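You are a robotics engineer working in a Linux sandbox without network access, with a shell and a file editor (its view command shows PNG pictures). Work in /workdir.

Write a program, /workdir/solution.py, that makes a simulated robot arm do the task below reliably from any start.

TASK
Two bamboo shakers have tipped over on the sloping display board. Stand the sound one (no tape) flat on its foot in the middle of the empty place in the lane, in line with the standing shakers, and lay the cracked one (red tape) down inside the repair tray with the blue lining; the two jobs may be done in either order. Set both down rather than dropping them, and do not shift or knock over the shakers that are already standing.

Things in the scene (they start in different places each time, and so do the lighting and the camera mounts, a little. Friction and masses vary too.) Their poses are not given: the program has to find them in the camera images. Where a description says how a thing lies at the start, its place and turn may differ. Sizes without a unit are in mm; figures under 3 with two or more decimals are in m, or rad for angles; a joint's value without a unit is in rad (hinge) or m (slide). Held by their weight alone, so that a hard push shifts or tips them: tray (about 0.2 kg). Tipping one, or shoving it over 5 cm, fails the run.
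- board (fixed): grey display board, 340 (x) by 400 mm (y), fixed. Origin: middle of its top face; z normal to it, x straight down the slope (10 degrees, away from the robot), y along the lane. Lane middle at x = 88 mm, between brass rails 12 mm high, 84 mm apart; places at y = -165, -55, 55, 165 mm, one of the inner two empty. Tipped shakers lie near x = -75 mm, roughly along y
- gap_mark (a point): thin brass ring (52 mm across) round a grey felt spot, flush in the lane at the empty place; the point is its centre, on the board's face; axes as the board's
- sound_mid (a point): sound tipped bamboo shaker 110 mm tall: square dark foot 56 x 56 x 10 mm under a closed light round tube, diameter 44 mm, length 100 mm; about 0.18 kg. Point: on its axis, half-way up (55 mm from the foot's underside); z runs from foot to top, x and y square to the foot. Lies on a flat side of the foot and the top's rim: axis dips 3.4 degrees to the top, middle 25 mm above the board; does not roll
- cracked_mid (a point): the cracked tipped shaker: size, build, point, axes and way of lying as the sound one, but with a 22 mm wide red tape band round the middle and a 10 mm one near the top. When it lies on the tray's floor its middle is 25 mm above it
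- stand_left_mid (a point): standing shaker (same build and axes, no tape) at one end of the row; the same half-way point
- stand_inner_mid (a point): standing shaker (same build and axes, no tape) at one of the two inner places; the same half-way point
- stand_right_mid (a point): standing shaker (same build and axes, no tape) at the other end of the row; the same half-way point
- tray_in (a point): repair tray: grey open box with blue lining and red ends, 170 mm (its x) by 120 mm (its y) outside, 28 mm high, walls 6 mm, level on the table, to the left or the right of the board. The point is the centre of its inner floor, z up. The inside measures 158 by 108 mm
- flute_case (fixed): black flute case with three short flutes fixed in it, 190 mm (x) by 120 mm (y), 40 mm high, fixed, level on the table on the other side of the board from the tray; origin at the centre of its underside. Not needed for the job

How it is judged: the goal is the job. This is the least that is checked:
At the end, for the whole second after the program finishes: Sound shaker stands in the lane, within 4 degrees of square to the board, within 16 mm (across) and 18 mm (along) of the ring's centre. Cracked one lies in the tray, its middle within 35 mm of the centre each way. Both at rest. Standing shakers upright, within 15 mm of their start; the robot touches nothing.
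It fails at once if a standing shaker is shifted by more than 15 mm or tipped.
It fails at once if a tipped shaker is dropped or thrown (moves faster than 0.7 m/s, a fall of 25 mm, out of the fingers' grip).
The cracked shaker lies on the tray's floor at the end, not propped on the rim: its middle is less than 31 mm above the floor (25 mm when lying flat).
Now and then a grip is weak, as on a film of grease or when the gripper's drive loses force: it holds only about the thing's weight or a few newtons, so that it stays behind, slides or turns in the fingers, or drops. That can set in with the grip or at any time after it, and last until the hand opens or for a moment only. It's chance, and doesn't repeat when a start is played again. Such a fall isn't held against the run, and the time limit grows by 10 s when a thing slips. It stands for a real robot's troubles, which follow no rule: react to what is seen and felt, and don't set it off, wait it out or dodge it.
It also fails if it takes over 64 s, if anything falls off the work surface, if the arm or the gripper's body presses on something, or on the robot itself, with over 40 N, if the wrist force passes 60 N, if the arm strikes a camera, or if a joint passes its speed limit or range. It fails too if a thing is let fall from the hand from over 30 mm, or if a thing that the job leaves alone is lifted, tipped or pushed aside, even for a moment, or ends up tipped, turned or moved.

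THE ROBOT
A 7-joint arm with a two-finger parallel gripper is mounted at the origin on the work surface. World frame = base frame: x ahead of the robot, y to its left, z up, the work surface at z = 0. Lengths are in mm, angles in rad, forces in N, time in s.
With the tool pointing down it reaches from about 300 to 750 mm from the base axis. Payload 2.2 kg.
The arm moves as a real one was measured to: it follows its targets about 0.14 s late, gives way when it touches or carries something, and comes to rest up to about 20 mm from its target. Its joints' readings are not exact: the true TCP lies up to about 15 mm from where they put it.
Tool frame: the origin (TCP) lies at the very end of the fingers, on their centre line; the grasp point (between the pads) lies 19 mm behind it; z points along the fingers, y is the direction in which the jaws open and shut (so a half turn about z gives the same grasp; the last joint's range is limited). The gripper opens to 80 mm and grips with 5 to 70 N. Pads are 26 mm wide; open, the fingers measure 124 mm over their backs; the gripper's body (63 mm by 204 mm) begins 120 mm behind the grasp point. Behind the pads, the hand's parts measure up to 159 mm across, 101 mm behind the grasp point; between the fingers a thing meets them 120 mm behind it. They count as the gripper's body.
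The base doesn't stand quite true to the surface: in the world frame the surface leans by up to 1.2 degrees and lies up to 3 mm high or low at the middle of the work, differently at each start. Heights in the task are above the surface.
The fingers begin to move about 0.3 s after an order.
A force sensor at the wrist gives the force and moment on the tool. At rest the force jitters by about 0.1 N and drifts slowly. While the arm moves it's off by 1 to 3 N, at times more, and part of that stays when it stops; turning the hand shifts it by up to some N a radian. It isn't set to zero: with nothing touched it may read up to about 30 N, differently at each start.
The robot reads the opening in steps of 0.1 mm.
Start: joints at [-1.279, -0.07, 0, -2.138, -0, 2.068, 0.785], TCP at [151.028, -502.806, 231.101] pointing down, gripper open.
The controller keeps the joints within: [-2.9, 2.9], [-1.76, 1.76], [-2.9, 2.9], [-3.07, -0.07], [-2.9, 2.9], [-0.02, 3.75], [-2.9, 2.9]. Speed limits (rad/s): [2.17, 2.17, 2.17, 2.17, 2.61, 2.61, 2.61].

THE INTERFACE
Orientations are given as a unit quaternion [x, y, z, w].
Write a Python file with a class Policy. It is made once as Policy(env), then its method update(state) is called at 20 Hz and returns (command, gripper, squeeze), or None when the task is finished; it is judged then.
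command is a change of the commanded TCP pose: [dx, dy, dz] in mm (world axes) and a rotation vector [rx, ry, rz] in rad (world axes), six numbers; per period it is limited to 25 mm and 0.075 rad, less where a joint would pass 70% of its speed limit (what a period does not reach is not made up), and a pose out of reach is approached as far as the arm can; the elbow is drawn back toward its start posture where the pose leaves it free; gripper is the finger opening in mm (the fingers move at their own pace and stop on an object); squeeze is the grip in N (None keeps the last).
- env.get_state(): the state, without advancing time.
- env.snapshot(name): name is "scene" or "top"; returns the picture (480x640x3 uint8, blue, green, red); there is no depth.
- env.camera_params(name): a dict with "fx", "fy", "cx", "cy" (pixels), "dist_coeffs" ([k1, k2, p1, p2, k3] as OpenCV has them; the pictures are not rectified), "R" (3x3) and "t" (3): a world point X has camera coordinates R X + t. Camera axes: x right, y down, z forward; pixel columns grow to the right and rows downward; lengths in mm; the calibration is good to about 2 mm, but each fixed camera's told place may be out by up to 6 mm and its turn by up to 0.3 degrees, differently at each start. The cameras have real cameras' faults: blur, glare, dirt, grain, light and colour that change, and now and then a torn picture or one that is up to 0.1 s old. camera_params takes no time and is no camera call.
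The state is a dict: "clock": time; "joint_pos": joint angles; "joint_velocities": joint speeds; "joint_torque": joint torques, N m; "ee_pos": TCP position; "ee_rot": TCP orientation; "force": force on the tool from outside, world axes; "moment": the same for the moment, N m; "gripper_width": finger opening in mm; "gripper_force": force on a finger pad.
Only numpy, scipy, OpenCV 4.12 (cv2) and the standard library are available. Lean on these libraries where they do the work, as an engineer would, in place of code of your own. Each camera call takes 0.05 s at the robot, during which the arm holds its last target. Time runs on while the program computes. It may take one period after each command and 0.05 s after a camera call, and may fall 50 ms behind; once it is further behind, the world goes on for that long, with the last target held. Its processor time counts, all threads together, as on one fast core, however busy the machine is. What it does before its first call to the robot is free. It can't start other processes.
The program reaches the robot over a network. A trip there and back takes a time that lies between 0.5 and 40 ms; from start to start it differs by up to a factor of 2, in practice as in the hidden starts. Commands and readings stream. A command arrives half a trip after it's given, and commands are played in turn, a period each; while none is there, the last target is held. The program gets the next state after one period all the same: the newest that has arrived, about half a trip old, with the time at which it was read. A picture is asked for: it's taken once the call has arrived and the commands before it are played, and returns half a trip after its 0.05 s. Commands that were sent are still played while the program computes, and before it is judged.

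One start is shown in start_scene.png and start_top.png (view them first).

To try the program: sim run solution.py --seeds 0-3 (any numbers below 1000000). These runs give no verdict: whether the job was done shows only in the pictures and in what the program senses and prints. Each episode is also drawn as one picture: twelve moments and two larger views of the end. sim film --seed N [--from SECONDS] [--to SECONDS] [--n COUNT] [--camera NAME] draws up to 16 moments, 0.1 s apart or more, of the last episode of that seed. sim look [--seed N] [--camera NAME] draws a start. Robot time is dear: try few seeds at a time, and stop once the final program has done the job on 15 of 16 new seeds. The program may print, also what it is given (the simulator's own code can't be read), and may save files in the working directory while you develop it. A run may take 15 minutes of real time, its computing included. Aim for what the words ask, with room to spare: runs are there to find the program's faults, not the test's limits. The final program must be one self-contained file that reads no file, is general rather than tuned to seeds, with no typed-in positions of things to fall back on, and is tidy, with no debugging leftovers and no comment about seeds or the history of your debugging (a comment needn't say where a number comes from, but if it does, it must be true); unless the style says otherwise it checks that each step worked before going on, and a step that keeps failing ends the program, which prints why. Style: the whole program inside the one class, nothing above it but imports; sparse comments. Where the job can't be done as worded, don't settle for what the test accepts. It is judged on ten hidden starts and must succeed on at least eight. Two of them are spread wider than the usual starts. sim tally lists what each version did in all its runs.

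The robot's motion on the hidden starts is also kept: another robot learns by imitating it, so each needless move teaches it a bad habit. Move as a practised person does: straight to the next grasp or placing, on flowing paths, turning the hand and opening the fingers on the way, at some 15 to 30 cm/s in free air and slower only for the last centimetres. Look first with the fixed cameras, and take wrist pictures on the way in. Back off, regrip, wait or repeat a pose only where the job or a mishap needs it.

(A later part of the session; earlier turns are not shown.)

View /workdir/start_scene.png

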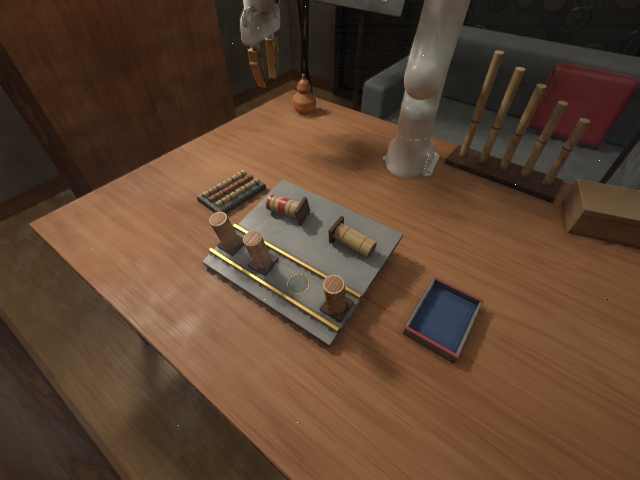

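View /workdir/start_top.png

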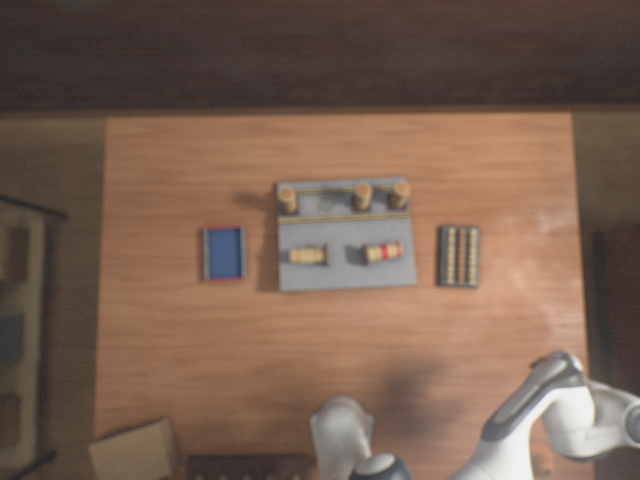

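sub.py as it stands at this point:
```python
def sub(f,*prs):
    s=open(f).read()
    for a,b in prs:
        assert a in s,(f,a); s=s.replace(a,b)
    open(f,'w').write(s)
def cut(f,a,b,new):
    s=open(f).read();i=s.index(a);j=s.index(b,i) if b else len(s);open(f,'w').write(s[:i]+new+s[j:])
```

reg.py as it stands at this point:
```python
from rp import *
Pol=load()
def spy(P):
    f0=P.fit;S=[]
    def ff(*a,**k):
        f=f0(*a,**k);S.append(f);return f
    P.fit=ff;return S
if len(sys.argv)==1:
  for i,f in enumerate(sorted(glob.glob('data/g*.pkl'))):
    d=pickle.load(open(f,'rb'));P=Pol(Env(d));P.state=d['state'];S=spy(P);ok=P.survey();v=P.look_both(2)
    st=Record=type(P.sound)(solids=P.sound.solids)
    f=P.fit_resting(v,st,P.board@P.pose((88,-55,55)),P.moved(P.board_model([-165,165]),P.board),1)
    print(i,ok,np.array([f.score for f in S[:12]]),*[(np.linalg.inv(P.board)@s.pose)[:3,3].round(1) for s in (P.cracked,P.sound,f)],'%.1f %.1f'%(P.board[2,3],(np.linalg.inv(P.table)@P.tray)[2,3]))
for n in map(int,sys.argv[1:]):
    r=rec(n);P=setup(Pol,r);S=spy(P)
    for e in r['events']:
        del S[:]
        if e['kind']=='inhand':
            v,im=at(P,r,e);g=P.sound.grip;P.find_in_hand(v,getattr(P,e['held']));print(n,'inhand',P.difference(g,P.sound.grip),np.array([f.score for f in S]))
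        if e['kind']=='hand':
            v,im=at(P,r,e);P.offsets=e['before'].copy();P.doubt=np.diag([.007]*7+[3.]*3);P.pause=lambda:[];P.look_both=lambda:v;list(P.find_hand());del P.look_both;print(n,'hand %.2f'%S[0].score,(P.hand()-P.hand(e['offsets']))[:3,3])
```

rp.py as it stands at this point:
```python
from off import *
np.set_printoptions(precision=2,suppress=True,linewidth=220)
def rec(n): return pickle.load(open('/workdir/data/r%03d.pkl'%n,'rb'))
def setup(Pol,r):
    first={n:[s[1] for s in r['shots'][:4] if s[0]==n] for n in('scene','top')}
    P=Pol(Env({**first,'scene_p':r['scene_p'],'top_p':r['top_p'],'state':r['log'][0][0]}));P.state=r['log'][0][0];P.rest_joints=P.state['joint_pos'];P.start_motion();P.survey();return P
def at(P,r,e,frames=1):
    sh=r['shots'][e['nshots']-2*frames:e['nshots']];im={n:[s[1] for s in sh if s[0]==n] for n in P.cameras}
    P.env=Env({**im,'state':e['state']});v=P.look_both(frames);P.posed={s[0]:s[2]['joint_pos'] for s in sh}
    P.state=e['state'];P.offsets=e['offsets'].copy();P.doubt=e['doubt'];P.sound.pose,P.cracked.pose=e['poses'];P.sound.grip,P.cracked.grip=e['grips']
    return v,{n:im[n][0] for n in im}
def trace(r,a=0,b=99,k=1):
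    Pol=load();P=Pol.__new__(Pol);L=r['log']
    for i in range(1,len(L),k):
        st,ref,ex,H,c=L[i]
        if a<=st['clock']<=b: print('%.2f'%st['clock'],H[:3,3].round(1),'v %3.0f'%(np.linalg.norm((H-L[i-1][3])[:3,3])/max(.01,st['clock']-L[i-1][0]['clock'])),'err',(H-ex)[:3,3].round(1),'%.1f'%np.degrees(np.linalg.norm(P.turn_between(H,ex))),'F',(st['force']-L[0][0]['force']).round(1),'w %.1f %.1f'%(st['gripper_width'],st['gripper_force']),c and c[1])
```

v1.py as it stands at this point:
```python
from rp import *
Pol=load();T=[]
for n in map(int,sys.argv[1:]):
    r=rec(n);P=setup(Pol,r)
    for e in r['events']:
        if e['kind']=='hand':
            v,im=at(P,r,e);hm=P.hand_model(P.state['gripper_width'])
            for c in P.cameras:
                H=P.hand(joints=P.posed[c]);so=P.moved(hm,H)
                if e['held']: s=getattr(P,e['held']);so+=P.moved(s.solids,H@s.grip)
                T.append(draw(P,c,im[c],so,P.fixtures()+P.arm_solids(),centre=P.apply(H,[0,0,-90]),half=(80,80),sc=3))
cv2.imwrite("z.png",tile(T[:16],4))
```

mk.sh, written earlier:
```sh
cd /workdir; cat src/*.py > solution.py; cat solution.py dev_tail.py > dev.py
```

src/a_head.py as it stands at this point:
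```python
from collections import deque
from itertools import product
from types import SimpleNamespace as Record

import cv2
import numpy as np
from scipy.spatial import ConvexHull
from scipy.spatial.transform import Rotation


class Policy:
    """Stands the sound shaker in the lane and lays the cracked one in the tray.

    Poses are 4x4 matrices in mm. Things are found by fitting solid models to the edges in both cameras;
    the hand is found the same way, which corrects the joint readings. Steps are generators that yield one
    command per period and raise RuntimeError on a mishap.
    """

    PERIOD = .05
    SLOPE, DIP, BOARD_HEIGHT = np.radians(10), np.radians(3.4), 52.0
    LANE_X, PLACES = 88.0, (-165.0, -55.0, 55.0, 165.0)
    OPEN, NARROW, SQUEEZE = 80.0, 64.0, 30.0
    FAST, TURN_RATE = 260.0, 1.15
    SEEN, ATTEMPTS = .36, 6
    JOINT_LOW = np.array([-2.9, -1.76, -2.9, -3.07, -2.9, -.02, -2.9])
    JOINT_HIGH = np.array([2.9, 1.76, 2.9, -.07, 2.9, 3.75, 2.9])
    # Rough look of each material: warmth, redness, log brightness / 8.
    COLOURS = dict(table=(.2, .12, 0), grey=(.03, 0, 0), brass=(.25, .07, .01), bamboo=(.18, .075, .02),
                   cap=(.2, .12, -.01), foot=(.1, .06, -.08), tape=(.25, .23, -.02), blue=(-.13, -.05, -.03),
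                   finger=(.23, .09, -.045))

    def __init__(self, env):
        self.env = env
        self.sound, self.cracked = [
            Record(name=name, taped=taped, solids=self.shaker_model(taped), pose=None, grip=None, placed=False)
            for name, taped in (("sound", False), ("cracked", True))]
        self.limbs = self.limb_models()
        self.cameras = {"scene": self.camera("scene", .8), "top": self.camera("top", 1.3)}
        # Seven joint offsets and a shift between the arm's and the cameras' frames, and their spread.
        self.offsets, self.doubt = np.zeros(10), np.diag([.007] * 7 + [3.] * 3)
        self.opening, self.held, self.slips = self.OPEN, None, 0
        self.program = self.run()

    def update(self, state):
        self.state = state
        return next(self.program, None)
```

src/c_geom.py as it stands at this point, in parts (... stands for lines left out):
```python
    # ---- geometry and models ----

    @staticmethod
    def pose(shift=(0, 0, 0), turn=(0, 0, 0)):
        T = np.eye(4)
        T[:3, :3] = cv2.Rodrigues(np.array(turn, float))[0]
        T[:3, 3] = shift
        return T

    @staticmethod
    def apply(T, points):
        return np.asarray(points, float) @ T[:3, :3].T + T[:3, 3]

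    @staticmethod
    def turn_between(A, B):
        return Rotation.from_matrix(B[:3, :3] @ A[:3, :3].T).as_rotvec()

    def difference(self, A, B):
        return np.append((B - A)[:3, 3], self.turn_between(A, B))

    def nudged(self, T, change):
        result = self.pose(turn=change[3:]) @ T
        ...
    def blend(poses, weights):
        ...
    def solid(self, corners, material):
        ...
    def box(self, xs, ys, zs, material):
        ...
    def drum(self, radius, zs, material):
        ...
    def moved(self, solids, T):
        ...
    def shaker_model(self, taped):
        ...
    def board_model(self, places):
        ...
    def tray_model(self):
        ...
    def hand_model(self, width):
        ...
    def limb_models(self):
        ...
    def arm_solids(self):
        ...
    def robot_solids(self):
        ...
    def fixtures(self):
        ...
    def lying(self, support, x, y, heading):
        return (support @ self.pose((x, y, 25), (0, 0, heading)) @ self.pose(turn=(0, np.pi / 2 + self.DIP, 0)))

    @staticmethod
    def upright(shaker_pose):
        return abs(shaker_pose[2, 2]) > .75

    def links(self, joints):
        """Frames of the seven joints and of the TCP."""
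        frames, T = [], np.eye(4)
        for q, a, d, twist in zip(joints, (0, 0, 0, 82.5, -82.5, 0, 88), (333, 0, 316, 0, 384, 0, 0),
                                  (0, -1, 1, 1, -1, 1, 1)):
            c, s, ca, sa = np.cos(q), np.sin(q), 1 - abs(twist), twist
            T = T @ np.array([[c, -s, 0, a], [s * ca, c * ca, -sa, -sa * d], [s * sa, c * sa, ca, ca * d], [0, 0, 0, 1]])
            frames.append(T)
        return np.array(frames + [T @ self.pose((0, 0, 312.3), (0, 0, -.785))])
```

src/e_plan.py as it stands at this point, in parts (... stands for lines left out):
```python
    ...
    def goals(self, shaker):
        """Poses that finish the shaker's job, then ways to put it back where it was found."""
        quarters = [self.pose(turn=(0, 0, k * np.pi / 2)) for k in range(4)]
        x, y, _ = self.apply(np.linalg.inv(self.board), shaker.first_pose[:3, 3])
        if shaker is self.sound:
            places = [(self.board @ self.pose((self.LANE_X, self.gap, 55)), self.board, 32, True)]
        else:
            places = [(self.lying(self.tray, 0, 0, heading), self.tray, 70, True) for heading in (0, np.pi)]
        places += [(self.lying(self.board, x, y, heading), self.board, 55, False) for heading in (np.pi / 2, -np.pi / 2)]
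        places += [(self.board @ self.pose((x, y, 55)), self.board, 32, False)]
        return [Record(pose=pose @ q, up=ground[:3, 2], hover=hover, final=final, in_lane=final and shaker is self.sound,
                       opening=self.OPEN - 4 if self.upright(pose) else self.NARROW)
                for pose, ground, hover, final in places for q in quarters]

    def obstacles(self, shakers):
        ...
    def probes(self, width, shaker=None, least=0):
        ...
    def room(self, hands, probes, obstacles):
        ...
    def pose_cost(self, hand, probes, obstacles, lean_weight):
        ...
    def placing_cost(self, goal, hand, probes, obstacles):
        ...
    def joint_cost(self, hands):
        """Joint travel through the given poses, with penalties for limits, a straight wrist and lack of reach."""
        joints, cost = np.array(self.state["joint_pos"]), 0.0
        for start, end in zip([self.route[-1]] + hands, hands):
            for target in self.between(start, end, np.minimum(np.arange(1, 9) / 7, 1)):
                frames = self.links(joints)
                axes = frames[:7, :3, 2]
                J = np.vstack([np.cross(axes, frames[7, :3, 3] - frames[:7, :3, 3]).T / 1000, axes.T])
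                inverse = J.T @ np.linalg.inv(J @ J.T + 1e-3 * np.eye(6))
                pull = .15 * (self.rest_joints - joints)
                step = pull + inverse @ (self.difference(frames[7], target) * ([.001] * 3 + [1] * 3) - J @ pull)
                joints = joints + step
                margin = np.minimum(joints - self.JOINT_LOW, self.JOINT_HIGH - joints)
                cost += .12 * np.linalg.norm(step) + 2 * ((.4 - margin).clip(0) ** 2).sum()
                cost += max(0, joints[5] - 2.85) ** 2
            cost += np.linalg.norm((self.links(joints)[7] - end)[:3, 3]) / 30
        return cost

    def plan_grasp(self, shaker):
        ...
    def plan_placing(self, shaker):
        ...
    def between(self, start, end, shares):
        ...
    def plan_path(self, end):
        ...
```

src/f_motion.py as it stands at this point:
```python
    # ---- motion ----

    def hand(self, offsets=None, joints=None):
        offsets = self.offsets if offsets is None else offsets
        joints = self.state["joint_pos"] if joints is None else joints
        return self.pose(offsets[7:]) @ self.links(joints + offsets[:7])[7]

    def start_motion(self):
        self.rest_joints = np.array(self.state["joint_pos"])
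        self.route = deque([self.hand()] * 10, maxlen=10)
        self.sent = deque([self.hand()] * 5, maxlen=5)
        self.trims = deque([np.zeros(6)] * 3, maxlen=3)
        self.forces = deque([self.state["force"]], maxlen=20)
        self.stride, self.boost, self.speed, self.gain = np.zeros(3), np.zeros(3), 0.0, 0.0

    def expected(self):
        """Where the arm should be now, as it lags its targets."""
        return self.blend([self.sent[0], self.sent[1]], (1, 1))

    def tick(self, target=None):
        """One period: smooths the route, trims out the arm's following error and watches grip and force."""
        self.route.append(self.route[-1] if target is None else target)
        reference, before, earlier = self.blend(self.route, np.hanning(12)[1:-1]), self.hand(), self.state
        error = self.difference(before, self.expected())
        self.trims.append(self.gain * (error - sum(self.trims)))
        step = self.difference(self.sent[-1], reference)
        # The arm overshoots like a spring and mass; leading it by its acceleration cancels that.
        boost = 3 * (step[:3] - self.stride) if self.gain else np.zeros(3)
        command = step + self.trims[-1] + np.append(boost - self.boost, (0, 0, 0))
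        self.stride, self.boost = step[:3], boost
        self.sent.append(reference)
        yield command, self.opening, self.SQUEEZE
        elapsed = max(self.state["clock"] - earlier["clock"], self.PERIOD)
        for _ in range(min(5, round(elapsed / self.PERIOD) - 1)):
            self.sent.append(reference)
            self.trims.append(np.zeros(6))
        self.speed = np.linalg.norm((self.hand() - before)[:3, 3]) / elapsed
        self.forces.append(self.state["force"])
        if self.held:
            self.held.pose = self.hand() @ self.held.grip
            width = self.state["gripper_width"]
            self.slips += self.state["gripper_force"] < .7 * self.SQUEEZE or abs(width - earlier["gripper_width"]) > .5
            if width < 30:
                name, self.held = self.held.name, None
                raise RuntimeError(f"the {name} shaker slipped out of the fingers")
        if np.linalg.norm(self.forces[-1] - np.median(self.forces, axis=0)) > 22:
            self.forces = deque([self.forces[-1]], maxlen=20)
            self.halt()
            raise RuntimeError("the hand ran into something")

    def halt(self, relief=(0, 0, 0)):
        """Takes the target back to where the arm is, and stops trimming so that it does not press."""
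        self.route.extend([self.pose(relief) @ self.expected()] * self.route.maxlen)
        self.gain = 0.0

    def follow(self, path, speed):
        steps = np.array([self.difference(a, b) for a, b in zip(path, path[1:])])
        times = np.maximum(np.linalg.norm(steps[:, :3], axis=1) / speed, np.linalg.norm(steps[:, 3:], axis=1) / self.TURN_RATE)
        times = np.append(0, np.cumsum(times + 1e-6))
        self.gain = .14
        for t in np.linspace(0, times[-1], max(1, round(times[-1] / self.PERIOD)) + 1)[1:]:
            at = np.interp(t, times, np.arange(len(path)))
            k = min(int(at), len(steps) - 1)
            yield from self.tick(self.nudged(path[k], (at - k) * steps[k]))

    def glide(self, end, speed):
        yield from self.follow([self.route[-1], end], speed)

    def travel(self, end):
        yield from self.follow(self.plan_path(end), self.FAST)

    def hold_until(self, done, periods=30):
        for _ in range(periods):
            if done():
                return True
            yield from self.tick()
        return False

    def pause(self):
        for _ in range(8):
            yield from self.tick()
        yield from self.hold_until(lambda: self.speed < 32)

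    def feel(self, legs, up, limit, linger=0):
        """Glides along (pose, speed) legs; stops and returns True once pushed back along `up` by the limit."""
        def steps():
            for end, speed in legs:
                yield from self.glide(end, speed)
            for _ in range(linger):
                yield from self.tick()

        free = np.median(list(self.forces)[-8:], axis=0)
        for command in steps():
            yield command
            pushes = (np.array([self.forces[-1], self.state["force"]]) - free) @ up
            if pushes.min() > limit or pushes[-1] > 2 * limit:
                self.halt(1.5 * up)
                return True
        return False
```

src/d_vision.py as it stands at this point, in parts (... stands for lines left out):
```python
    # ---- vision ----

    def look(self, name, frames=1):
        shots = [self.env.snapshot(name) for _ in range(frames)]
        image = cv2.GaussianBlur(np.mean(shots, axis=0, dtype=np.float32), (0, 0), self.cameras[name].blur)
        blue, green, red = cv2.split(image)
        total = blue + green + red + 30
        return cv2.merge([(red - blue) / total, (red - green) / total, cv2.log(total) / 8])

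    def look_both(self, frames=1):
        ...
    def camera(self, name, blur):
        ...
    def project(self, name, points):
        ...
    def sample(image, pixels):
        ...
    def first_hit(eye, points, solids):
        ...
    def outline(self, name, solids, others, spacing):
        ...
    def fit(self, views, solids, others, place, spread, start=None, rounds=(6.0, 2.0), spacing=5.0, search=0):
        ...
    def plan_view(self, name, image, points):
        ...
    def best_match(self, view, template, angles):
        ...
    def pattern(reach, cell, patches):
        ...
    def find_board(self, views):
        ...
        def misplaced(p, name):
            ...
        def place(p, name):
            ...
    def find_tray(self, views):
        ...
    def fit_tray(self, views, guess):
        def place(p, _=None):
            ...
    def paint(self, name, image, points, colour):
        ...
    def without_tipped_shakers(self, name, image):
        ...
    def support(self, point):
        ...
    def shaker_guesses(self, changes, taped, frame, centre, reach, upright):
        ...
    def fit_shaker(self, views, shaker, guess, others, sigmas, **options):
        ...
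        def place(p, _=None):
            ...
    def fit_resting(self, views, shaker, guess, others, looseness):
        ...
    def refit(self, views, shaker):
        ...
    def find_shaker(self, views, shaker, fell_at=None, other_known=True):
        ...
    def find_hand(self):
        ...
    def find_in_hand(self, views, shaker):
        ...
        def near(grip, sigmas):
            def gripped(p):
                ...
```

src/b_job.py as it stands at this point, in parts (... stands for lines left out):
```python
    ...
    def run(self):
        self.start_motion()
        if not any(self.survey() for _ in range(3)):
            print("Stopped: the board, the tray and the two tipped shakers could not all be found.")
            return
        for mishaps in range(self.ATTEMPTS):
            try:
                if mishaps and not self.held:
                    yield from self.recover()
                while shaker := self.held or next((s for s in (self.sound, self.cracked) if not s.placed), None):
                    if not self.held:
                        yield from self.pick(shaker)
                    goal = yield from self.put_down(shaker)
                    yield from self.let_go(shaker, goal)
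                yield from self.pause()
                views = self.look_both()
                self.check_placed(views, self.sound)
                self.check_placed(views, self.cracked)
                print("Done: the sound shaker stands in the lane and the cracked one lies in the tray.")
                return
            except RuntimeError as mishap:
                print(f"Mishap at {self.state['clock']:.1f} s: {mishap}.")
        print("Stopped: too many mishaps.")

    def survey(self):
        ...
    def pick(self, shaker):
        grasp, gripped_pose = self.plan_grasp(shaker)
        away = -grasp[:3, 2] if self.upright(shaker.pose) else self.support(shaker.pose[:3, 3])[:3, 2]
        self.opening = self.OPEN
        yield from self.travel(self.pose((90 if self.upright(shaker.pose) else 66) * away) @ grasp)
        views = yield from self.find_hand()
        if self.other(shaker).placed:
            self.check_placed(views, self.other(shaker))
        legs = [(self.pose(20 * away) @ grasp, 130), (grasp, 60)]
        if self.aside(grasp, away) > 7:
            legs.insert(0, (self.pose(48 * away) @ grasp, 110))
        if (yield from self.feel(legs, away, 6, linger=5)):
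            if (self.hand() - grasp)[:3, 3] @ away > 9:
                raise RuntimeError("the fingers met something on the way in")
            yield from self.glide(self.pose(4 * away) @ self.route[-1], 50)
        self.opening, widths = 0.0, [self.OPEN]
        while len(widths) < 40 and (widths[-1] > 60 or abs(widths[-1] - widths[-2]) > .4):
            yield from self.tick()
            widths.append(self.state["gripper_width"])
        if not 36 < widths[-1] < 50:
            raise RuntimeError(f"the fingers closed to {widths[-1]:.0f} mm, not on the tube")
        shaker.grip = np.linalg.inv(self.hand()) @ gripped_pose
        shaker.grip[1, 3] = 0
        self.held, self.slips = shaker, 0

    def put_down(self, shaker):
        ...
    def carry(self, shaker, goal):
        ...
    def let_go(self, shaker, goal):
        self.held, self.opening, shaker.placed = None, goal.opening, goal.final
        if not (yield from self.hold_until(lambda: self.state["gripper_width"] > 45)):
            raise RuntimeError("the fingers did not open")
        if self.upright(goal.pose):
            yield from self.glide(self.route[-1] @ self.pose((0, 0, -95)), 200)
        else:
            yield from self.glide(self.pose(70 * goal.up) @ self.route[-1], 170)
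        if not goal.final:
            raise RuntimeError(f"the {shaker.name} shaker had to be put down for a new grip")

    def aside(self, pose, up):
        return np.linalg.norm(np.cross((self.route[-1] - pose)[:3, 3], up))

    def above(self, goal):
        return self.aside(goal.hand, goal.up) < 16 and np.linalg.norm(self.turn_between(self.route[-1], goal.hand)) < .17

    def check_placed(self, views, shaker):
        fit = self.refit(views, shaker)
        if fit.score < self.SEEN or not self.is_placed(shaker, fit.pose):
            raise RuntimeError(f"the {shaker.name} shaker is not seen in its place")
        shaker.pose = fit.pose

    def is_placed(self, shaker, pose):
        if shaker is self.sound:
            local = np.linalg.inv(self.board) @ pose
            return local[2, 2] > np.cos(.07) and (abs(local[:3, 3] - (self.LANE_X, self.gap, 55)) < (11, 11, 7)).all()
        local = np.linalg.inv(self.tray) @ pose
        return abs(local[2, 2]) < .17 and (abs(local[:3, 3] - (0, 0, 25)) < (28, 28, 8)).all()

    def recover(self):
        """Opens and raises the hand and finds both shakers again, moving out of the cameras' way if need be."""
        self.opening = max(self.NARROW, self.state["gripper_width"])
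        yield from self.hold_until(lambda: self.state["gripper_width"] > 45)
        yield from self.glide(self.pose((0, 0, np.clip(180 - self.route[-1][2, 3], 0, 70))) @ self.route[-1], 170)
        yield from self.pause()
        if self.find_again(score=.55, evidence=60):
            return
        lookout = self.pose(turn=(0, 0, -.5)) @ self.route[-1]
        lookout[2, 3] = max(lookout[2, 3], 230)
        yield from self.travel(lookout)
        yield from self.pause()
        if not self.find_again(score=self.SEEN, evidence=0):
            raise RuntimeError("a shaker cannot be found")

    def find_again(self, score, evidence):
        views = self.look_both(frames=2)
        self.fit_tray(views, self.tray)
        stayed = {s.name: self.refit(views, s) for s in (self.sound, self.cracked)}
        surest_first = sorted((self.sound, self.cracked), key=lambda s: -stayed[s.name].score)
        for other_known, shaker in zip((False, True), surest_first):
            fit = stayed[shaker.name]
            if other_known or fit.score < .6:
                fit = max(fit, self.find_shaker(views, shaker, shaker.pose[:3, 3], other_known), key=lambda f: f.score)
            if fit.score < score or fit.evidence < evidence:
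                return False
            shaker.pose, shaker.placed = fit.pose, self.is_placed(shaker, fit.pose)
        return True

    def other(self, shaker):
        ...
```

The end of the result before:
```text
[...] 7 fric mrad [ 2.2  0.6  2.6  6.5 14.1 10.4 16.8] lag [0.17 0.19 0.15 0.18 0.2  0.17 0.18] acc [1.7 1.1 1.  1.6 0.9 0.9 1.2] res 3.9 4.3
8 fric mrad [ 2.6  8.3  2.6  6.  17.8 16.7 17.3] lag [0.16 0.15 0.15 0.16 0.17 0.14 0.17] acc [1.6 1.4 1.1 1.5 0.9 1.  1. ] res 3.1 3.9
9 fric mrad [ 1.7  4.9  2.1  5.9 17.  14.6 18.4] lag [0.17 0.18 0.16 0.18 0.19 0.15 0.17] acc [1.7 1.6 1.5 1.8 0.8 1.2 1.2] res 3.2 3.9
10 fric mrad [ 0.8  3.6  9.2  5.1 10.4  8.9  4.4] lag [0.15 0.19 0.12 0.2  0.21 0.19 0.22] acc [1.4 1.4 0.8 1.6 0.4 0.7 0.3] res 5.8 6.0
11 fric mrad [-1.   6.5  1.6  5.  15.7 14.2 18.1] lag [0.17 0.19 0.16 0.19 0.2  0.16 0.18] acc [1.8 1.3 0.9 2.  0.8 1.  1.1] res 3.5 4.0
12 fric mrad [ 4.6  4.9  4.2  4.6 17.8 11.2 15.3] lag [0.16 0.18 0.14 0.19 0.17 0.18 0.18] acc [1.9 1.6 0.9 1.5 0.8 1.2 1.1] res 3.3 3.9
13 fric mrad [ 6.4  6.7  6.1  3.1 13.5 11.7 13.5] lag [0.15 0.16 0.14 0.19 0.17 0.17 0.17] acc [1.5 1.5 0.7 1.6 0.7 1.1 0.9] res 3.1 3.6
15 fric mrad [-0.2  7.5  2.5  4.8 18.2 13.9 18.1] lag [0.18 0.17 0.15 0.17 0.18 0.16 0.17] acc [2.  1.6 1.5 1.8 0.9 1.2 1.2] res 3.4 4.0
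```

```bash
cd /workdir; python3 - <<'E'
from sub import *
sub('src/a_head.py',("    # Rough look","    # Target lead, in rad, that it takes to get each joint past its friction.\n    STICTION = np.array([2, 5, 2.5, 4.5, 13, 11, 13]) / 1000\n    # Rough look"))
sub('src/c_geom.py',("    def links(",'''    @staticmethod
    def jacobian(frames):
        """Hand motion (m, rad) per joint motion, and its damped inverse."""
        axes = frames[:7, :3, 2]
        J = np.vstack([np.cross(axes, frames[7, :3, 3] - frames[:7, :3, 3]).T / 1000, axes.T])
        return J, J.T @ np.linalg.inv(J @ J.T + 1e-3 * np.eye(6))

    def links('''))
sub('src/a_head.py',("    PERIOD = .05\n","    PERIOD, TO_METRES = .05, np.array([.001] * 3 + [1] * 3)\n"))
cut('src/e_plan.py',"                axes = frames","                pull =","                J, inverse = self.jacobian(frames)\n")
sub('src/e_plan.py',("([.001] * 3 + [1] * 3)","self.TO_METRES"),("self.pose((self.LANE_X, self.gap, 55)), self.board, 32","self.pose((self.LANE_X - self.DOWNHILL_DRIFT, self.gap, 55)), self.board, 32"))
sub('src/a_head.py',("    OPEN, NARROW","    DOWNHILL_DRIFT = 2.5\n    OPEN, NARROW"))
f='src/f_motion.py'
cut(f,"        # The arm overshoots","        self.sent.append(reference)\n        yield",'''        command = step + self.trims[-1] + self.lead_change(step)
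''')
sub(f,("self.stride, self.boost, self.speed, self.gain = np.zeros(3), np.zeros(3), 0.0, 0.0","self.stride, self.lead, self.directions = np.zeros(3), np.zeros(6), np.zeros(7)\n        self.speed, self.gain = 0.0, 0.0"),
("    def tick(self",'''    def lead_change(self, step):
        """The target leads the path against the joints' friction and the arm's tendency to overshoot."""
        if not self.gain:
            self.stride = np.zeros(3)
            return np.zeros(6)
        J, inverse = self.jacobian(self.links(self.state["joint_pos"]))
        self.directions = (self.directions + (inverse @ (step * self.TO_METRES) / .002).clip(-.5, .5)).clip(-1, 1)
        lead = J @ (self.STICTION * self.directions) / self.TO_METRES
        lead[:3] += 3 * (step[:3] - self.stride)
        change, self.lead, self.stride = lead - self.lead, lead, step[:3]
        return change

    def tick(self'''))
sub('src/d_vision.py',("        blue, green, red = cv2.split(image)\n",'''        # Glare lifts even the darkest colour nearby; take that veil off.
        darkest = cv2.resize(image, None, fx=.25, fy=.25, interpolation=cv2.INTER_AREA).min(2)
        darkest = cv2.GaussianBlur(cv2.erode(darkest, np.ones((11, 11))), (0, 0), 3)
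        veil = cv2.resize(1.1 * (darkest - 40).clip(0), image.shape[1::-1])
        blue, green, red = [(channel - veil).clip(0) for channel in cv2.split(image)]
'''),("    def look(self, name, frames=1):\n",'    def look(self, name, frames):\n        """A picture as warmth, redness and log brightness."""\n'))
f='src/b_job.py'
sub(f,("""                yield from self.pause()
                views = self.look_both()
                self.check_placed(views, self.sound)
                self.check_placed(views, self.cracked)
""","""                if not (self.sound.confirmed and self.cracked.confirmed):
                    yield from self.pause()
                    self.check_placed(self.look_both())
"""),("""        if self.other(shaker).placed:
            self.check_placed(views, self.other(shaker))
""","""        self.check_placed(views, insist=False)
"""),("shaker.placed = None, goal.opening, goal.final","shaker.placed, shaker.confirmed = None, goal.opening, goal.final, False"),
("            shaker.pose, shaker.placed = fit.pose, self.is_placed(shaker, fit.pose)\n","            shaker.pose = fit.pose\n            shaker.placed = shaker.confirmed = self.is_placed(shaker, fit.pose)\n"))
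cut(f,"    def check_placed","    def is_placed",'''    def check_placed(self, views, insist=True):
        """Checks the shakers that were put down; without `insist`, an unclear view is left to a later check."""
        for shaker in (self.sound, self.cracked):
            if shaker.placed and not shaker.confirmed:
                fit = self.refit(views, shaker)
                if fit.score < self.SEEN and not insist:
                    continue
                if fit.score < self.SEEN or not self.is_placed(shaker, fit.pose):
                    raise RuntimeError(f"the {shaker.name} shaker is not seen in its place")
                shaker.pose, shaker.confirmed = fit.pose, insist

''')
sub('src/a_head.py',("""            Record(name=name, taped=taped, solids=self.shaker_model(taped), pose=None, grip=None, placed=False)
""","""            Record(name=name, taped=taped, solids=self.shaker_model(taped), pose=None, grip=None,
                   placed=False, confirmed=False)
"""))
E
sh mk.sh; OMP_NUM_THREADS=1 python3 reg.py | cut -c1-170;  sim run dev.py --seeds 202-204 | grep -v -e 'printed' -e grasp -e drawn -e gripped| cut -c1-150
cat > te.py <<'E'
from rp import *
for n in map(int,sys.argv[1:]):
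    L=rec(n)['log'];E=np.array([(L[i][3]-L[i-1][2])[:3,3] for i in range(1,len(L))]);e=np.linalg.norm(E,axis=1)
    U=np.array([l[4][0][:3] for l in L[:-1]]);M=np.array([l[0]['ee_pos'] for l in L])
    print(n,'rms %.1f p95 %.1f max %.1f'%(np.sqrt((e**2).mean()),np.percentile(e,95),e.max()),'cmd acc p95 %.2f max %.1f'%tuple(np.percentile(np.linalg.norm(np.diff(U,axis=0),axis=1),[95,100])))
E
python3 te.py 9 11 12 15 16 17 18
```

```text
0 True [0.73 0.68 0.74 0.71 0.76 0.59 0.48 0.45 0.76 0.58 0.3  0.2 ] [-74.4 -85.6  25.8] [-74.7  84.5  25.2] [ 87.8 -54.1  55.5] 57.8 8.2
1 True [0.74 0.69 0.75 0.71 0.77 0.54 0.39 0.39 0.72 0.54 0.37 0.25] [-75.2 -94.4  26. ] [-74.8  93.6  26.3] [ 87.2 -55.   55. ] 49.4 7.8
2 True [0.74 0.69 0.75 0.74 0.74 0.55 0.46 0.46 0.74 0.58 0.33 0.24] [ -74.8 -104.9   25.1] [-75.   87.9  25. ] [ 88.6 -54.   55.4] 50.2 5.2
3 True [0.74 0.69 0.75 0.72 0.76 0.56 0.5  0.47 0.76 0.6  0.39 0.28] [-75.1 -84.4  25.7] [-74.8  94.4  25.4] [ 87.8 -54.5  55.2] 51.5 8.1
4 True [0.73 0.67 0.74 0.68 0.76 0.52 0.42 0.56 0.56 0.77 0.4  0.34] [-75.9  98.6  25.8] [-75.5 -94.4  25.8] [ 88.1 -56.5  55.3] 53.9 6.9
5 True [0.74 0.69 0.74 0.76 0.75 0.59 0.48 0.45 0.73 0.57 0.37 0.26] [-75.4 -96.9  25.2] [-75.   87.8  24.8] [ 88.1 -54.7  55.8] 53.9 6.4
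6 True [0.72 0.67 0.73 0.72 0.74 0.55 0.4  0.51 0.56 0.72 0.45 0.34] [-75.  106.1  25.9] [ -75.2 -102.1   25.9] [ 87.4 -54.4  54.5] 55.2 6.4
7 True [0.7  0.66 0.72 0.73 0.71 0.55 0.54 0.5  0.75 0.6  0.35 0.27] [-75.5 -99.1  26.3] [-75.3  92.1  25.5] [ 87.3 -55.   54.7] 51.2 5.9
8 True [0.7  0.65 0.7  0.76 0.77 0.57 0.57 0.45 0.79 0.58 0.38 0.31] [-74.7 -96.3  25.7] [-75.1  98.2  25.2] [ 87.9 -54.9  55.7] 56.0 7.8
9 True [0.73 0.68 0.73 0.7  0.75 0.63 0.44 0.42 0.68 0.5  0.2  0.17] [ -74.9 -106.1   26.4] [-75.   91.5  25.6] [ 87.7 -53.8  55.3] 50.2 7.0
10 True [0.74 0.69 0.75 0.73 0.76 0.53 0.55 0.39 0.79 0.59 0.38 0.28] [ -75.2 -102.6   25.9] [-75.2  88.3  25.3] [ 87.3 -55.3  55.1] 53.3 8.2
11 True [0.72 0.68 0.73 0.74 0.77 0.52 0.54 0.43 0.78 0.6  0.41 0.31] [ -74.9 -101.6   25.6] [-74.7  94.3  25.1] [ 88.  -56.1  56. ] 54.5 5.8
12 True [0.74 0.68 0.75 0.66 0.75 0.53 0.39 0.47 0.54 0.73 0.35 0.29] [-75.5  95.9  24.3] [ -74.7 -100.4   26. ] [ 87.6 -54.3  55.1] 52.1 5.5
13 True [0.74 0.68 0.74 0.74 0.78 0.6  0.53 0.44 0.76 0.58 0.37 0.32] [-74.3  83.5  25.3] [-74.5 -80.8  25.1] [ 88.6 -55.2  56.2] 56.3 4.1
14 True [0.7  0.66 0.7  0.75 0.65 0.47 0.34 0.34 0.39 0.5  0.22 0.32] [-75.1  95.   25.2] [-72.2 -93.6  26.5] [ 86.7 -55.6  54.2] 48.8 4.3
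15 True [0.7  0.65 0.71 0.67 0.76 0.54 0.43 0.51 0.56 0.74 0.36 0.36] [-74.3  98.3  26. ] [ -74.3 -104.    26.1] [ 88.8 -54.5  55.6] 52.8 4.3
16 True [0.68 0.63 0.69 0.7  0.69 0.54 0.43 0.39 0.64 0.52 0.2  0.27] [ -75.3 -108.5   25.1] [-74.9  83.5  24. ] [ 88.1 -54.3  55.8] 55.6 4.4
17 True [0.75 0.69 0.75 0.74 0.78 0.57 0.44 0.46 0.74 0.56 0.28 0.26] [-75.4  93.4  25.6] [-74.9 -86.6  25.8] [ 88.6 -53.7  56.2] 54.5 5.8
18 True [0.68 0.64 0.69 0.77 0.75 0.57 0.38 0.45 0.51 0.73 0.32 0.28] [-72.9 102.8  27.5] [-72.9 -95.2  27.5] [ 87.8 -54.6  55.4] 57.1 10.3
seed 202: ran (21.58 s, 0.53 s of it while the program computed)
  peaks (forces smoothed over 0.04 s; joint_speed as a share of its limit): {'wrist_N': 2.93, 'joint_speed': 0.47}
    4.38 hand [-3.4  2.8 -4.4] step [-3.4  2.8 -4.4] 0.59 err [-0.7 -2.7  4.6]
    8.91 hand [-3.3  8.6 -3.6] step [0.3 4.6 0.3] 0.46 err [-12.4  -3.1  -2. ]
    8.91 inhand [-1.8  0.7 -0.4] [-0.4  0.2  0.5] slips 0 score 0.60 t 0.02
    10.19 down [-3.3  1.1  2.7] h 2.1 [ 0.5 -0.1 -0.2] touch True
    13.19 hand [-2.3  6.2 -4. ] step [-0.5 -0.1 -0.7] 0.38 err [ 0.3 -3.9 -3.5]
    13.19 refit sound [-0.3  1.7 56.4] [0. 0. 1.] yaw 1 0.65 ev 132
    18.52 down [ 1.2 -0.8  2.4] h 2.4 [-0.3 -0.1 -0.1] touch True
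    20.02 refit sound [-0.4  1.  55.7] [0.01 0.   1.  ] yaw 1 0.63 ev 133
    20.02 refit cracked [ 2.1 -5.1 25.8] [ 1.   -0.   -0.04] yaw -28 0.71 ev 136
    Done: the sound shaker stands in the lane and the cracked one lies in the tray.
    saved 16
seed 203: ran (22.12 s, 0.79 s of it while the program computed)
  peaks (forces smoothed over 0.04 s; joint_speed as a share of its limit): {'wrist_N': 3.92, 'joint_speed': 0.44}
    3.73 hand [-0.4  2.8 -3.9] step [-0.4  2.8 -3.9] 0.59 err [-5.7 -1.2  0.9]
    8.10 hand [-0.2  7.  -7.4] step [ 1.   3.8 -3.4] 0.28 err [-15.3  -5.1  -0.9]
    8.10 inhand [-2.9 -0.6  3.4] [-0.1 -1.6  0.4] slips 0 score 0.45 t 0.02
    9.27 hand [  2.2   9.3 -13.6] step [ 2.3  2.1 -5.9] 0.36 err [6.1 1.8 4.8]
    9.27 inhand [ 0.5  0.4 -3.6] [ 0.2 -0.1 -0.2] slips 1 score 0.24 t 0.41
    11.19 down [-0.1  0.5 -2.3] h -2.3 [ 0.1 -0.2 -0.1] touch True
    13.74 hand [  1.7   7.8 -11.9] step [0. 0. 0.] 0.10 err [ 2.2  3.  -2.6]
    13.74 refit sound [-0.4  0.5 52.3] [ 0.01 -0.01  1.  ] yaw -1 0.51 ev 65
    19.20 down [ 0.6 -0.   0.2] h 0.2 [0.  0.  0.2] touch True
    20.65 refit sound [ 0.1  2.6 52.8] [ 0.02 -0.01  1.  ] yaw -0 0.58 ev 130
    20.65 refit cracked [-1.8 -0.  28. ] [ 1.    0.02 -0.01] yaw 28 0.69 ev 131
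    Done: the sound shaker stands in the lane and the cracked one lies in the tray.
    saved 18
seed 204: ran (21.87 s, 0.47 s of it while the program computed)
  peaks (forces smoothed over 0.04 s; joint_speed as a share of its limit): {'wrist_N': 3.28, 'joint_speed': 0.67}
    4.96 hand [-2.9 -1.  -6.1] step [-2.9 -1.  -6.1] 0.49 err [ 7.5 -4.2  5.2]
    9.39 hand [-0.6  4.8 -2.4] step [1.9 5.  0.8] 0.54 err [-16.3   3.2  -1.4]
    9.39 inhand [-2.2  1.  -0.9] [-0.1 -0.7 -0.4] slips 0 score 0.67 t 0.02
    10.57 down [-0.6 -0.5  4.7] h 4.6 [ 0.2 -0.2 -0. ] touch True
    13.62 hand [-1.1  3.1 -3.5] step [-2.5  1.3 -0.8] 0.54 err [ 1.8  0.8 -4.8]
    13.62 refit sound [-0.4 -1.4 57.8] [0.01 0.   1.  ] yaw 0 0.52 ev 132
    18.76 down [ 1.4 -0.9  0.7] h 0.7 [-0.1 -0.3 -0.1] touch True
    20.31 refit sound [-0.6 -1.6 56.7] [0. 0. 1.] yaw 0 0.53 ev 131
    20.31 refit cracked [ 8.6  5.3 31.7] [-1.   -0.01 -0.07] yaw -14 0.62 ev 138
    Done: the sound shaker stands in the lane and the cracked one lies in the tray.
    saved 17
3 run
9 rms 7.0 p95 12.7 max 18.4 cmd acc p95 1.57 max 7.0
11 rms 7.3 p95 13.9 max 17.8 cmd acc p95 1.45 max 7.2
12 rms 7.2 p95 13.7 max 18.3 cmd acc p95 1.28 max 7.2
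15 rms 7.1 p95 13.1 max 17.3 cmd acc p95 1.53 max 6.9
16 rms 6.3 p95 11.3 max 15.6 cmd acc p95 1.90 max 6.9
17 rms 6.4 p95 12.4 max 14.8 cmd acc p95 1.86 max 7.1
18 rms 5.7 p95 11.2 max 14.3 cmd acc p95 1.84 max 110.9
```

```bash
cd /workdir; python3 v1.py 18; python3 -c "
from rp import *
r=rec(18);trace(r,7.6,11.3,1)
for l in r['log'][:-1]:
    if np.linalg.norm(l[4][0][:3])>16: print(l[0]['clock'],l[4][0])
trace(rec(17),3,5.2,2)"
```

View /workdir/z.png

```text
7.60 [ 608.1 -104.4  148.4] v 170 err [-1.8 -7.   0.8] 3.5 F [ 4.3 -2.9 -0.9] w 41.5 29.9 0.0
7.65 [613.5 -98.9 144.7] v 172 err [-2.3 -6.8  1.1] 3.4 F [ 5.7 -1.4 -0.9] w 41.5 29.9 0.0
7.70 [619.  -93.1 141. ] v 176 err [-2.8 -6.4  1.5] 3.4 F [ 3.8 -1.   1.1] w 41.5 29.9 0.0
7.75 [624.1 -87.1 136.9] v 176 err [-3.7 -5.8  1.8] 3.5 F [ 4.1 -2.4  1.9] w 41.5 29.9 0.0
7.80 [628.4 -81.4 132.7] v 166 err [-5.1 -5.3  1.9] 3.5 F [ 4.1 -3.2  0.5] w 41.5 29.9 0.0
7.85 [631.6 -76.2 128.7] v 147 err [-7.1 -5.   1.9] 3.5 F [ 3.5 -1.8 -0.1] w 41.5 29.9 0.0
7.90 [633.7 -72.  124.7] v 123 err [-9.5 -4.9  1.5] 3.5 F [ 4.7 -1.2 -2.1] w 41.5 29.9 0.0
7.95 [634.9 -68.8 121.3] v  96 err [-11.9  -5.1   0.8] 3.4 F [ 5.  -0.9 -3.2] w 41.5 29.9 0.0
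8.00 [635.5 -66.6 118.6] v  71 err [-13.7  -5.2   0. ] 3.2 F [ 4.3 -1.3 -2.3] w 41.5 29.9 0.0
8.05 [635.9 -65.1 116.6] v  49 err [-14.8  -5.2  -0.7] 2.8 F [ 3.5 -1.1 -2.3] w 41.5 29.9 0.0
8.10 [637.3 -60.3 112.2] v 135 err [-15.   -4.9  -1.1] 2.4 F [ 3.7 -1.3 -2.3] w 41.5 29.9 0.0
8.32 [640.8 -56.7 113.4] v  24 err [-11.8  -1.5   0.4] 1.1 F [ 3.7 -0.8 -0.7] w 41.5 29.9 0.0
8.37 [641.2 -56.3 113.6] v  11 err [-11.5  -1.1   0.6] 1.0 F [ 3.4 -1.1 -1.2] w 41.5 29.9 0.0
8.42 [641.7 -56.1 113.9] v  13 err [-11.   -0.8   0.9] 0.9 F [ 4.  -1.1 -0.8] w 41.5 29.9 0.0
8.47 [642.3 -55.8 114.3] v  16 err [-10.3  -0.6   1.4] 0.8 F [ 4.  -1.1 -1.1] w 41.5 29.9 0.0
8.52 [643.3 -55.6 114.8] v  21 err [-9.3 -0.2  2.2] 0.7 F [ 4.  -1.1 -0.7] w 41.5 29.9 0.0
8.57 [644.4 -55.5 114.9] v  23 err [-8.   0.2  3.2] 0.6 F [ 4.  -1.  -0.3] w 41.5 29.9 0.0
8.62 [645.7 -55.6 114.6] v  26 err [-6.5  0.6  4.2] 0.5 F [ 4.5 -0.8  0.1] w 41.5 29.9 0.0
8.67 [646.7 -55.8 113.6] v  30 err [-5.  1.  5.] 0.5 F [ 4.6 -0.9  0.3] w 41.5 29.9 0.0
8.72 [647.6 -56.  112. ] v  37 err [-3.7  1.4  5.6] 0.5 F [ 4.5 -1.7 -0.5] w 41.5 29.9 0.0
8.77 [647.9 -56.2 110.6] v  29 err [-2.9  2.   6.5] 0.7 F [ 3. -2. -4.] w 41.5 29.9 0.0
8.82 [647.9 -56.1 110.3] v   5 err [-3.5  1.2  2.9] 0.3 F [ 4.4 -0.8 -0. ] w 41.5 29.9 0.0
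8.87 [648.1 -56.1 110.5] v   5 err [-4.3  0.  -1.6] 0.3 F [ 2.1 -1.2 -2.5] w 41.5 29.9 0.0
8.92 [649.2 -55.8 111.9] v  36 err [-3.2  0.3 -0.6] 0.3 F [ 2.8 -0.8 -1.8] w 41.5 29.9 0.0
8.97 [651.5 -55.3 114.7] v  73 err [-1.1  0.8  1.3] 0.3 F [ 4.4 -1.1 -1.6] w 41.5 29.9 0.0
9.02 [654.2 -54.9 118.3] v  91 err [1.3 1.2 3.4] 0.4 F [ 4.2 -0.7 -1.3] w 41.5 29.9 0.0
9.07 [656.7 -54.6 122.1] v  91 err [3.5 1.5 5.2] 0.5 F [ 4.2 -0.1 -0.4] w 41.5 29.9 0.0
9.12 [658.7 -54.4 125.6] v  81 err [5.1 1.7 6.3] 0.6 F [ 3.3 -1.  -1.1] w 41.5 29.9 0.0
9.17 [660.1 -54.3 128.4] v  63 err [6.1 1.8 6.8] 0.7 F [ 3.7 -1.2 -1.4] w 41.5 29.9 0.0
9.22 [660.8 -54.3 130.4] v  41 err [6.4 1.8 6.7] 0.7 F [ 4.4 -1.5 -0.9] w 41.5 29.9 0.0
9.27 [663.2 -52.2 125.5] v 116 err [6.3 1.9 6.3] 0.7 F [ 3.4 -1.5 -1.4] w 41.5 29.9 0.0
9.84 [661.9 -52.  125.3] v   2 err [4.8 2.  4.5] 0.4 F [ 4.  -1.3 -1.2] w 41.5 29.9 0.0
9.89 [661.9 -52.  125.3] v   0 err [4.8 2.  4.5] 0.4 F [ 3.6 -1.3 -1.2] w 41.5 29.9 0.0
9.94 [661.9 -52.  125.3] v   1 err [4.8 2.  4.6] 0.4 F [ 3.8 -1.5 -1.1] w 41.5 29.9 0.0
9.99 [661.9 -52.1 125.2] v   1 err [4.8 2.  4.6] 0.4 F [ 3.9 -1.7 -1.3] w 41.5 29.9 0.0
10.04 [661.8 -52.  125.1] v   3 err [4.8 2.2 4.9] 0.4 F [ 4.1 -1.1 -0.6] w 41.5 29.9 0.0
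10.09 [660.9 -52.1 124.3] v  24 err [4.2 2.2 4.9] 0.3 F [ 4.3 -1.7 -1.3] w 41.5 29.9 0.0
10.14 [659.4 -52.5 122.7] v  45 err [3.  2.2 4.7] 0.2 F [ 4.6 -0.8 -1.1] w 41.5 29.9 0.0
10.19 [657.5 -53.2 120.3] v  63 err [1.6 1.9 4.4] 0.4 F [ 4.  -0.8 -1.3] w 41.5 29.9 0.0
10.24 [655.4 -54.1 117.6] v  71 err [0.2 1.6 4.3] 0.6 F [ 4.3 -1.5 -1.4] w 41.5 29.9 0.0
10.29 [653.5 -55.2 114.7] v  73 err [-0.9  1.1  4.4] 0.7 F [ 3.1 -1.9 -1.1] w 41.5 29.9 0.0
10.34 [651.8 -56.2 111.7] v  72 err [-1.8  0.9  4.6] 0.8 F [ 3.7 -2.1 -0.9] w 41.5 29.9 0.0
10.39 [650.3 -57.  108.8] v  68 err [-2.5  0.7  4.8] 0.9 F [ 3.3 -2.4 -1.5] w 41.5 29.9 0.0
10.44 [649.1 -57.6 105.9] v  64 err [-3.   0.8  4.8] 0.9 F [ 2.6 -2.1 -0.4] w 41.5 29.9 0.0
10.49 [648.2 -57.8 103.1] v  58 err [-3.3  1.   4.6] 0.9 F [ 3.8 -1.4 -1.3] w 41.5 29.9 0.0
10.54 [647.5 -57.8 100.6] v  52 err [-3.5  1.3  4.2] 0.9 F [ 4.2 -0.6 -1.5] w 41.5 29.9 0.0
10.59 [647.  -57.7  98.3] v  47 err [-3.6  1.6  3.6] 0.8 F [ 3.8 -1.5 -1.7] w 41.5 29.9 0.0
10.64 [646.7 -57.4  96.2] v  43 err [-3.6  2.   3. ] 0.8 F [ 3.8 -1.2 -2. ] w 41.5 29.9 0.0
10.69 [646.6 -57.2  94.3] v  37 err [-3.5  2.3  2.4] 0.7 F [ 3.8 -1.  -1.7] w 41.5 29.9 0.0
10.74 [646.6 -57.1  92.6] v  34 err [-3.3  2.4  1.9] 0.6 F [ 4.  -0.5 -0.6] w 41.5 29.9 0.0
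10.79 [646.8 -57.   91.2] v  30 err [-2.9  2.4  1.6] 0.5 F [ 4.3 -1.4 -1. ] w 41.5 29.9 0.0
10.84 [646.9 -57.2  89.8] v  29 err [-2.6  2.3  1.4] 0.5 F [ 3.9 -1.4 -1.2] w 41.5 29.9 0.0
10.89 [647.1 -57.4  88.5] v  25 err [-2.2  2.1  1.4] 0.4 F [ 3.9 -0.8 -0.7] w 41.5 29.9 0.0
10.94 [647.3 -57.7  87.3] v  25 err [-1.8  1.8  1.4] 0.3 F [ 3.3 -1.1 -0.8] w 41.5 29.9 0.0
10.99 [647.4 -58.   86.2] v  23 err [-1.5  1.5  1.4] 0.3 F [ 3.5 -1.3 -0.5] w 41.5 29.9 0.0
11.04 [647.5 -58.3  85.1] v  23 err [-1.2  1.2  1.5] 0.3 F [ 3.7 -1.2 -1. ] w 41.5 29.9 0.0
11.09 [647.6 -58.6  84. ] v  23 err [-0.9  0.9  1.6] 0.2 F [ 3.2 -1.5 -0.4] w 41.5 29.9 0.0
11.14 [648.3 -58.7  83.7] v  17 err [0.1 0.7 2.5] 0.2 F [ 3.9 -1.9  1.4] w 41.5 29.9 0.0
11.19 [648.9 -59.   83.6] v  13 err [0.9 0.5 3.6] 0.2 F [ 4.  -1.4  1.4] w 41.5 29.9 76.0
11.24 [649.3 -59.1  83.5] v   8 err [1.4 0.4 4.7] 0.3 F [ 3.7 -1.2  1.5] w 41.5 29.9 76.0
11.29 [649.5 -59.1  83.6] v   5 err [1.8 0.3 5.9] 0.4 F [ 3.6 -1.4  1.1] w 41.5 29.9 76.0
8.6667 [ 9.31 11.21 44.7  -0.    0.02 -0.  ]
8.7167 [-12.25 -16.62 -60.42  -0.     0.     0.  ]
8.7667 [ 5.66  7.12 28.91 -0.    0.    0.  ]
3.01 [ 491.9 -192.8  208.5] v 259 err [ -6.7 -14.9   1.1] 2.5 F [-0.3 -1.5  2.1] w 80.0 0.0 80.0
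3.11 [ 501.  -168.5  205.9] v 262 err [ -5.8 -15.1   1.1] 2.5 F [-1.5 -1.2  1.2] w 80.0 0.0 80.0
3.21 [ 508.8 -143.5  203.2] v 264 err [ -4.8 -15.    1.2] 2.4 F [ 0.1 -1.8  1. ] w 80.0 0.0 80.0
3.31 [ 515.4 -118.   200.4] v 265 err [ -3.9 -14.7   1.2] 2.4 F [0.1 0.1 0.5] w 80.0 0.0 80.0
3.41 [520.7 -92.1 197.4] v 266 err [ -3.  -14.3   1.3] 2.4 F [ 1.2 -0.9  2.3] w 80.0 0.0 80.0
3.51 [524.6 -66.1 194.1] v 264 err [ -2.3 -13.9   1.2] 2.5 F [ 0.9 -1.8  1.9] w 80.0 0.0 80.0
3.61 [527.1 -40.6 190.8] v 256 err [ -1.6 -14.1   1.2] 2.5 F [-1.4 -1.2  2.2] w 80.0 0.0 80.0
3.71 [528.4 -15.2 187.3] v 256 err [ -0.8 -14.5   1.2] 2.5 F [-0.6 -2.   2.4] w 80.0 0.0 80.0
3.81 [528.5  10.1 183.7] v 257 err [ -0.1 -14.9   1.1] 2.5 F [ 1.9 -1.5 -0.2] w 80.0 0.0 80.0
3.91 [527.2  35.6 180.1] v 259 err [  0.6 -15.1   1.1] 2.5 F [-1.  -1.4 -0.8] w 80.0 0.0 80.0
4.01 [524.2  61.1 176.2] v 260 err [  1.  -15.1   0.9] 2.4 F [ 0.9 -1.4  0.9] w 80.0 0.0 80.0
4.11 [519.5  86.4 171.8] v 262 err [  0.7 -15.2   0.3] 2.3 F [ 0.2 -0.7  0.6] w 80.0 0.0 80.0
4.21 [513.8 111.3 167.2] v 260 err [  0.7 -15.3  -0.3] 2.2 F [ 0.8 -2.5  0.6] w 80.0 0.0 80.0
4.31 [507.4 135.9 163.1] v 256 err [  1.3 -15.5  -0.6] 2.2 F [ 1.4 -1.3  0.3] w 80.0 0.0 80.0
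4.41 [500.8 159.6 159.6] v 244 err [  2.5 -15.6  -0.3] 2.1 F [ 1.9 -1.5  0.8] w 80.0 0.0 80.0
4.51 [494.5 180.3 156.8] v 207 err [  3.4 -14.6   0.2] 1.7 F [ 0.6 -0.8  1.2] w 80.0 0.0 80.0
4.61 [489.2 195.8 155.1] v 149 err [  2.7 -11.2   0.5] 1.0 F [-1.3  0.2 -0.2] w 80.0 0.0 80.0
4.71 [486.4 204.8 154.9] v  77 err [ 1.6 -6.5  1. ] 0.9 F [-1.1 -0.1  1. ] w 80.0 0.0 80.0
4.81 [487.5 208.4 156.4] v  37 err [ 2.9 -3.5  2.6] 1.6 F [-0.1 -0.2  0.4] w 80.0 0.0 80.0
4.91 [490.7 208.4 158.4] v  40 err [ 6.2 -3.5  4.6] 2.1 F [-0.  -1.5  1.3] w 80.0 0.0 80.0
5.19 [489.9 204.2 153.9] v  12 err [ 8.3 -6.7  6.3] 1.6 F [ 0.4 -1.7  0.9] w 80.0 0.0 80.0
```

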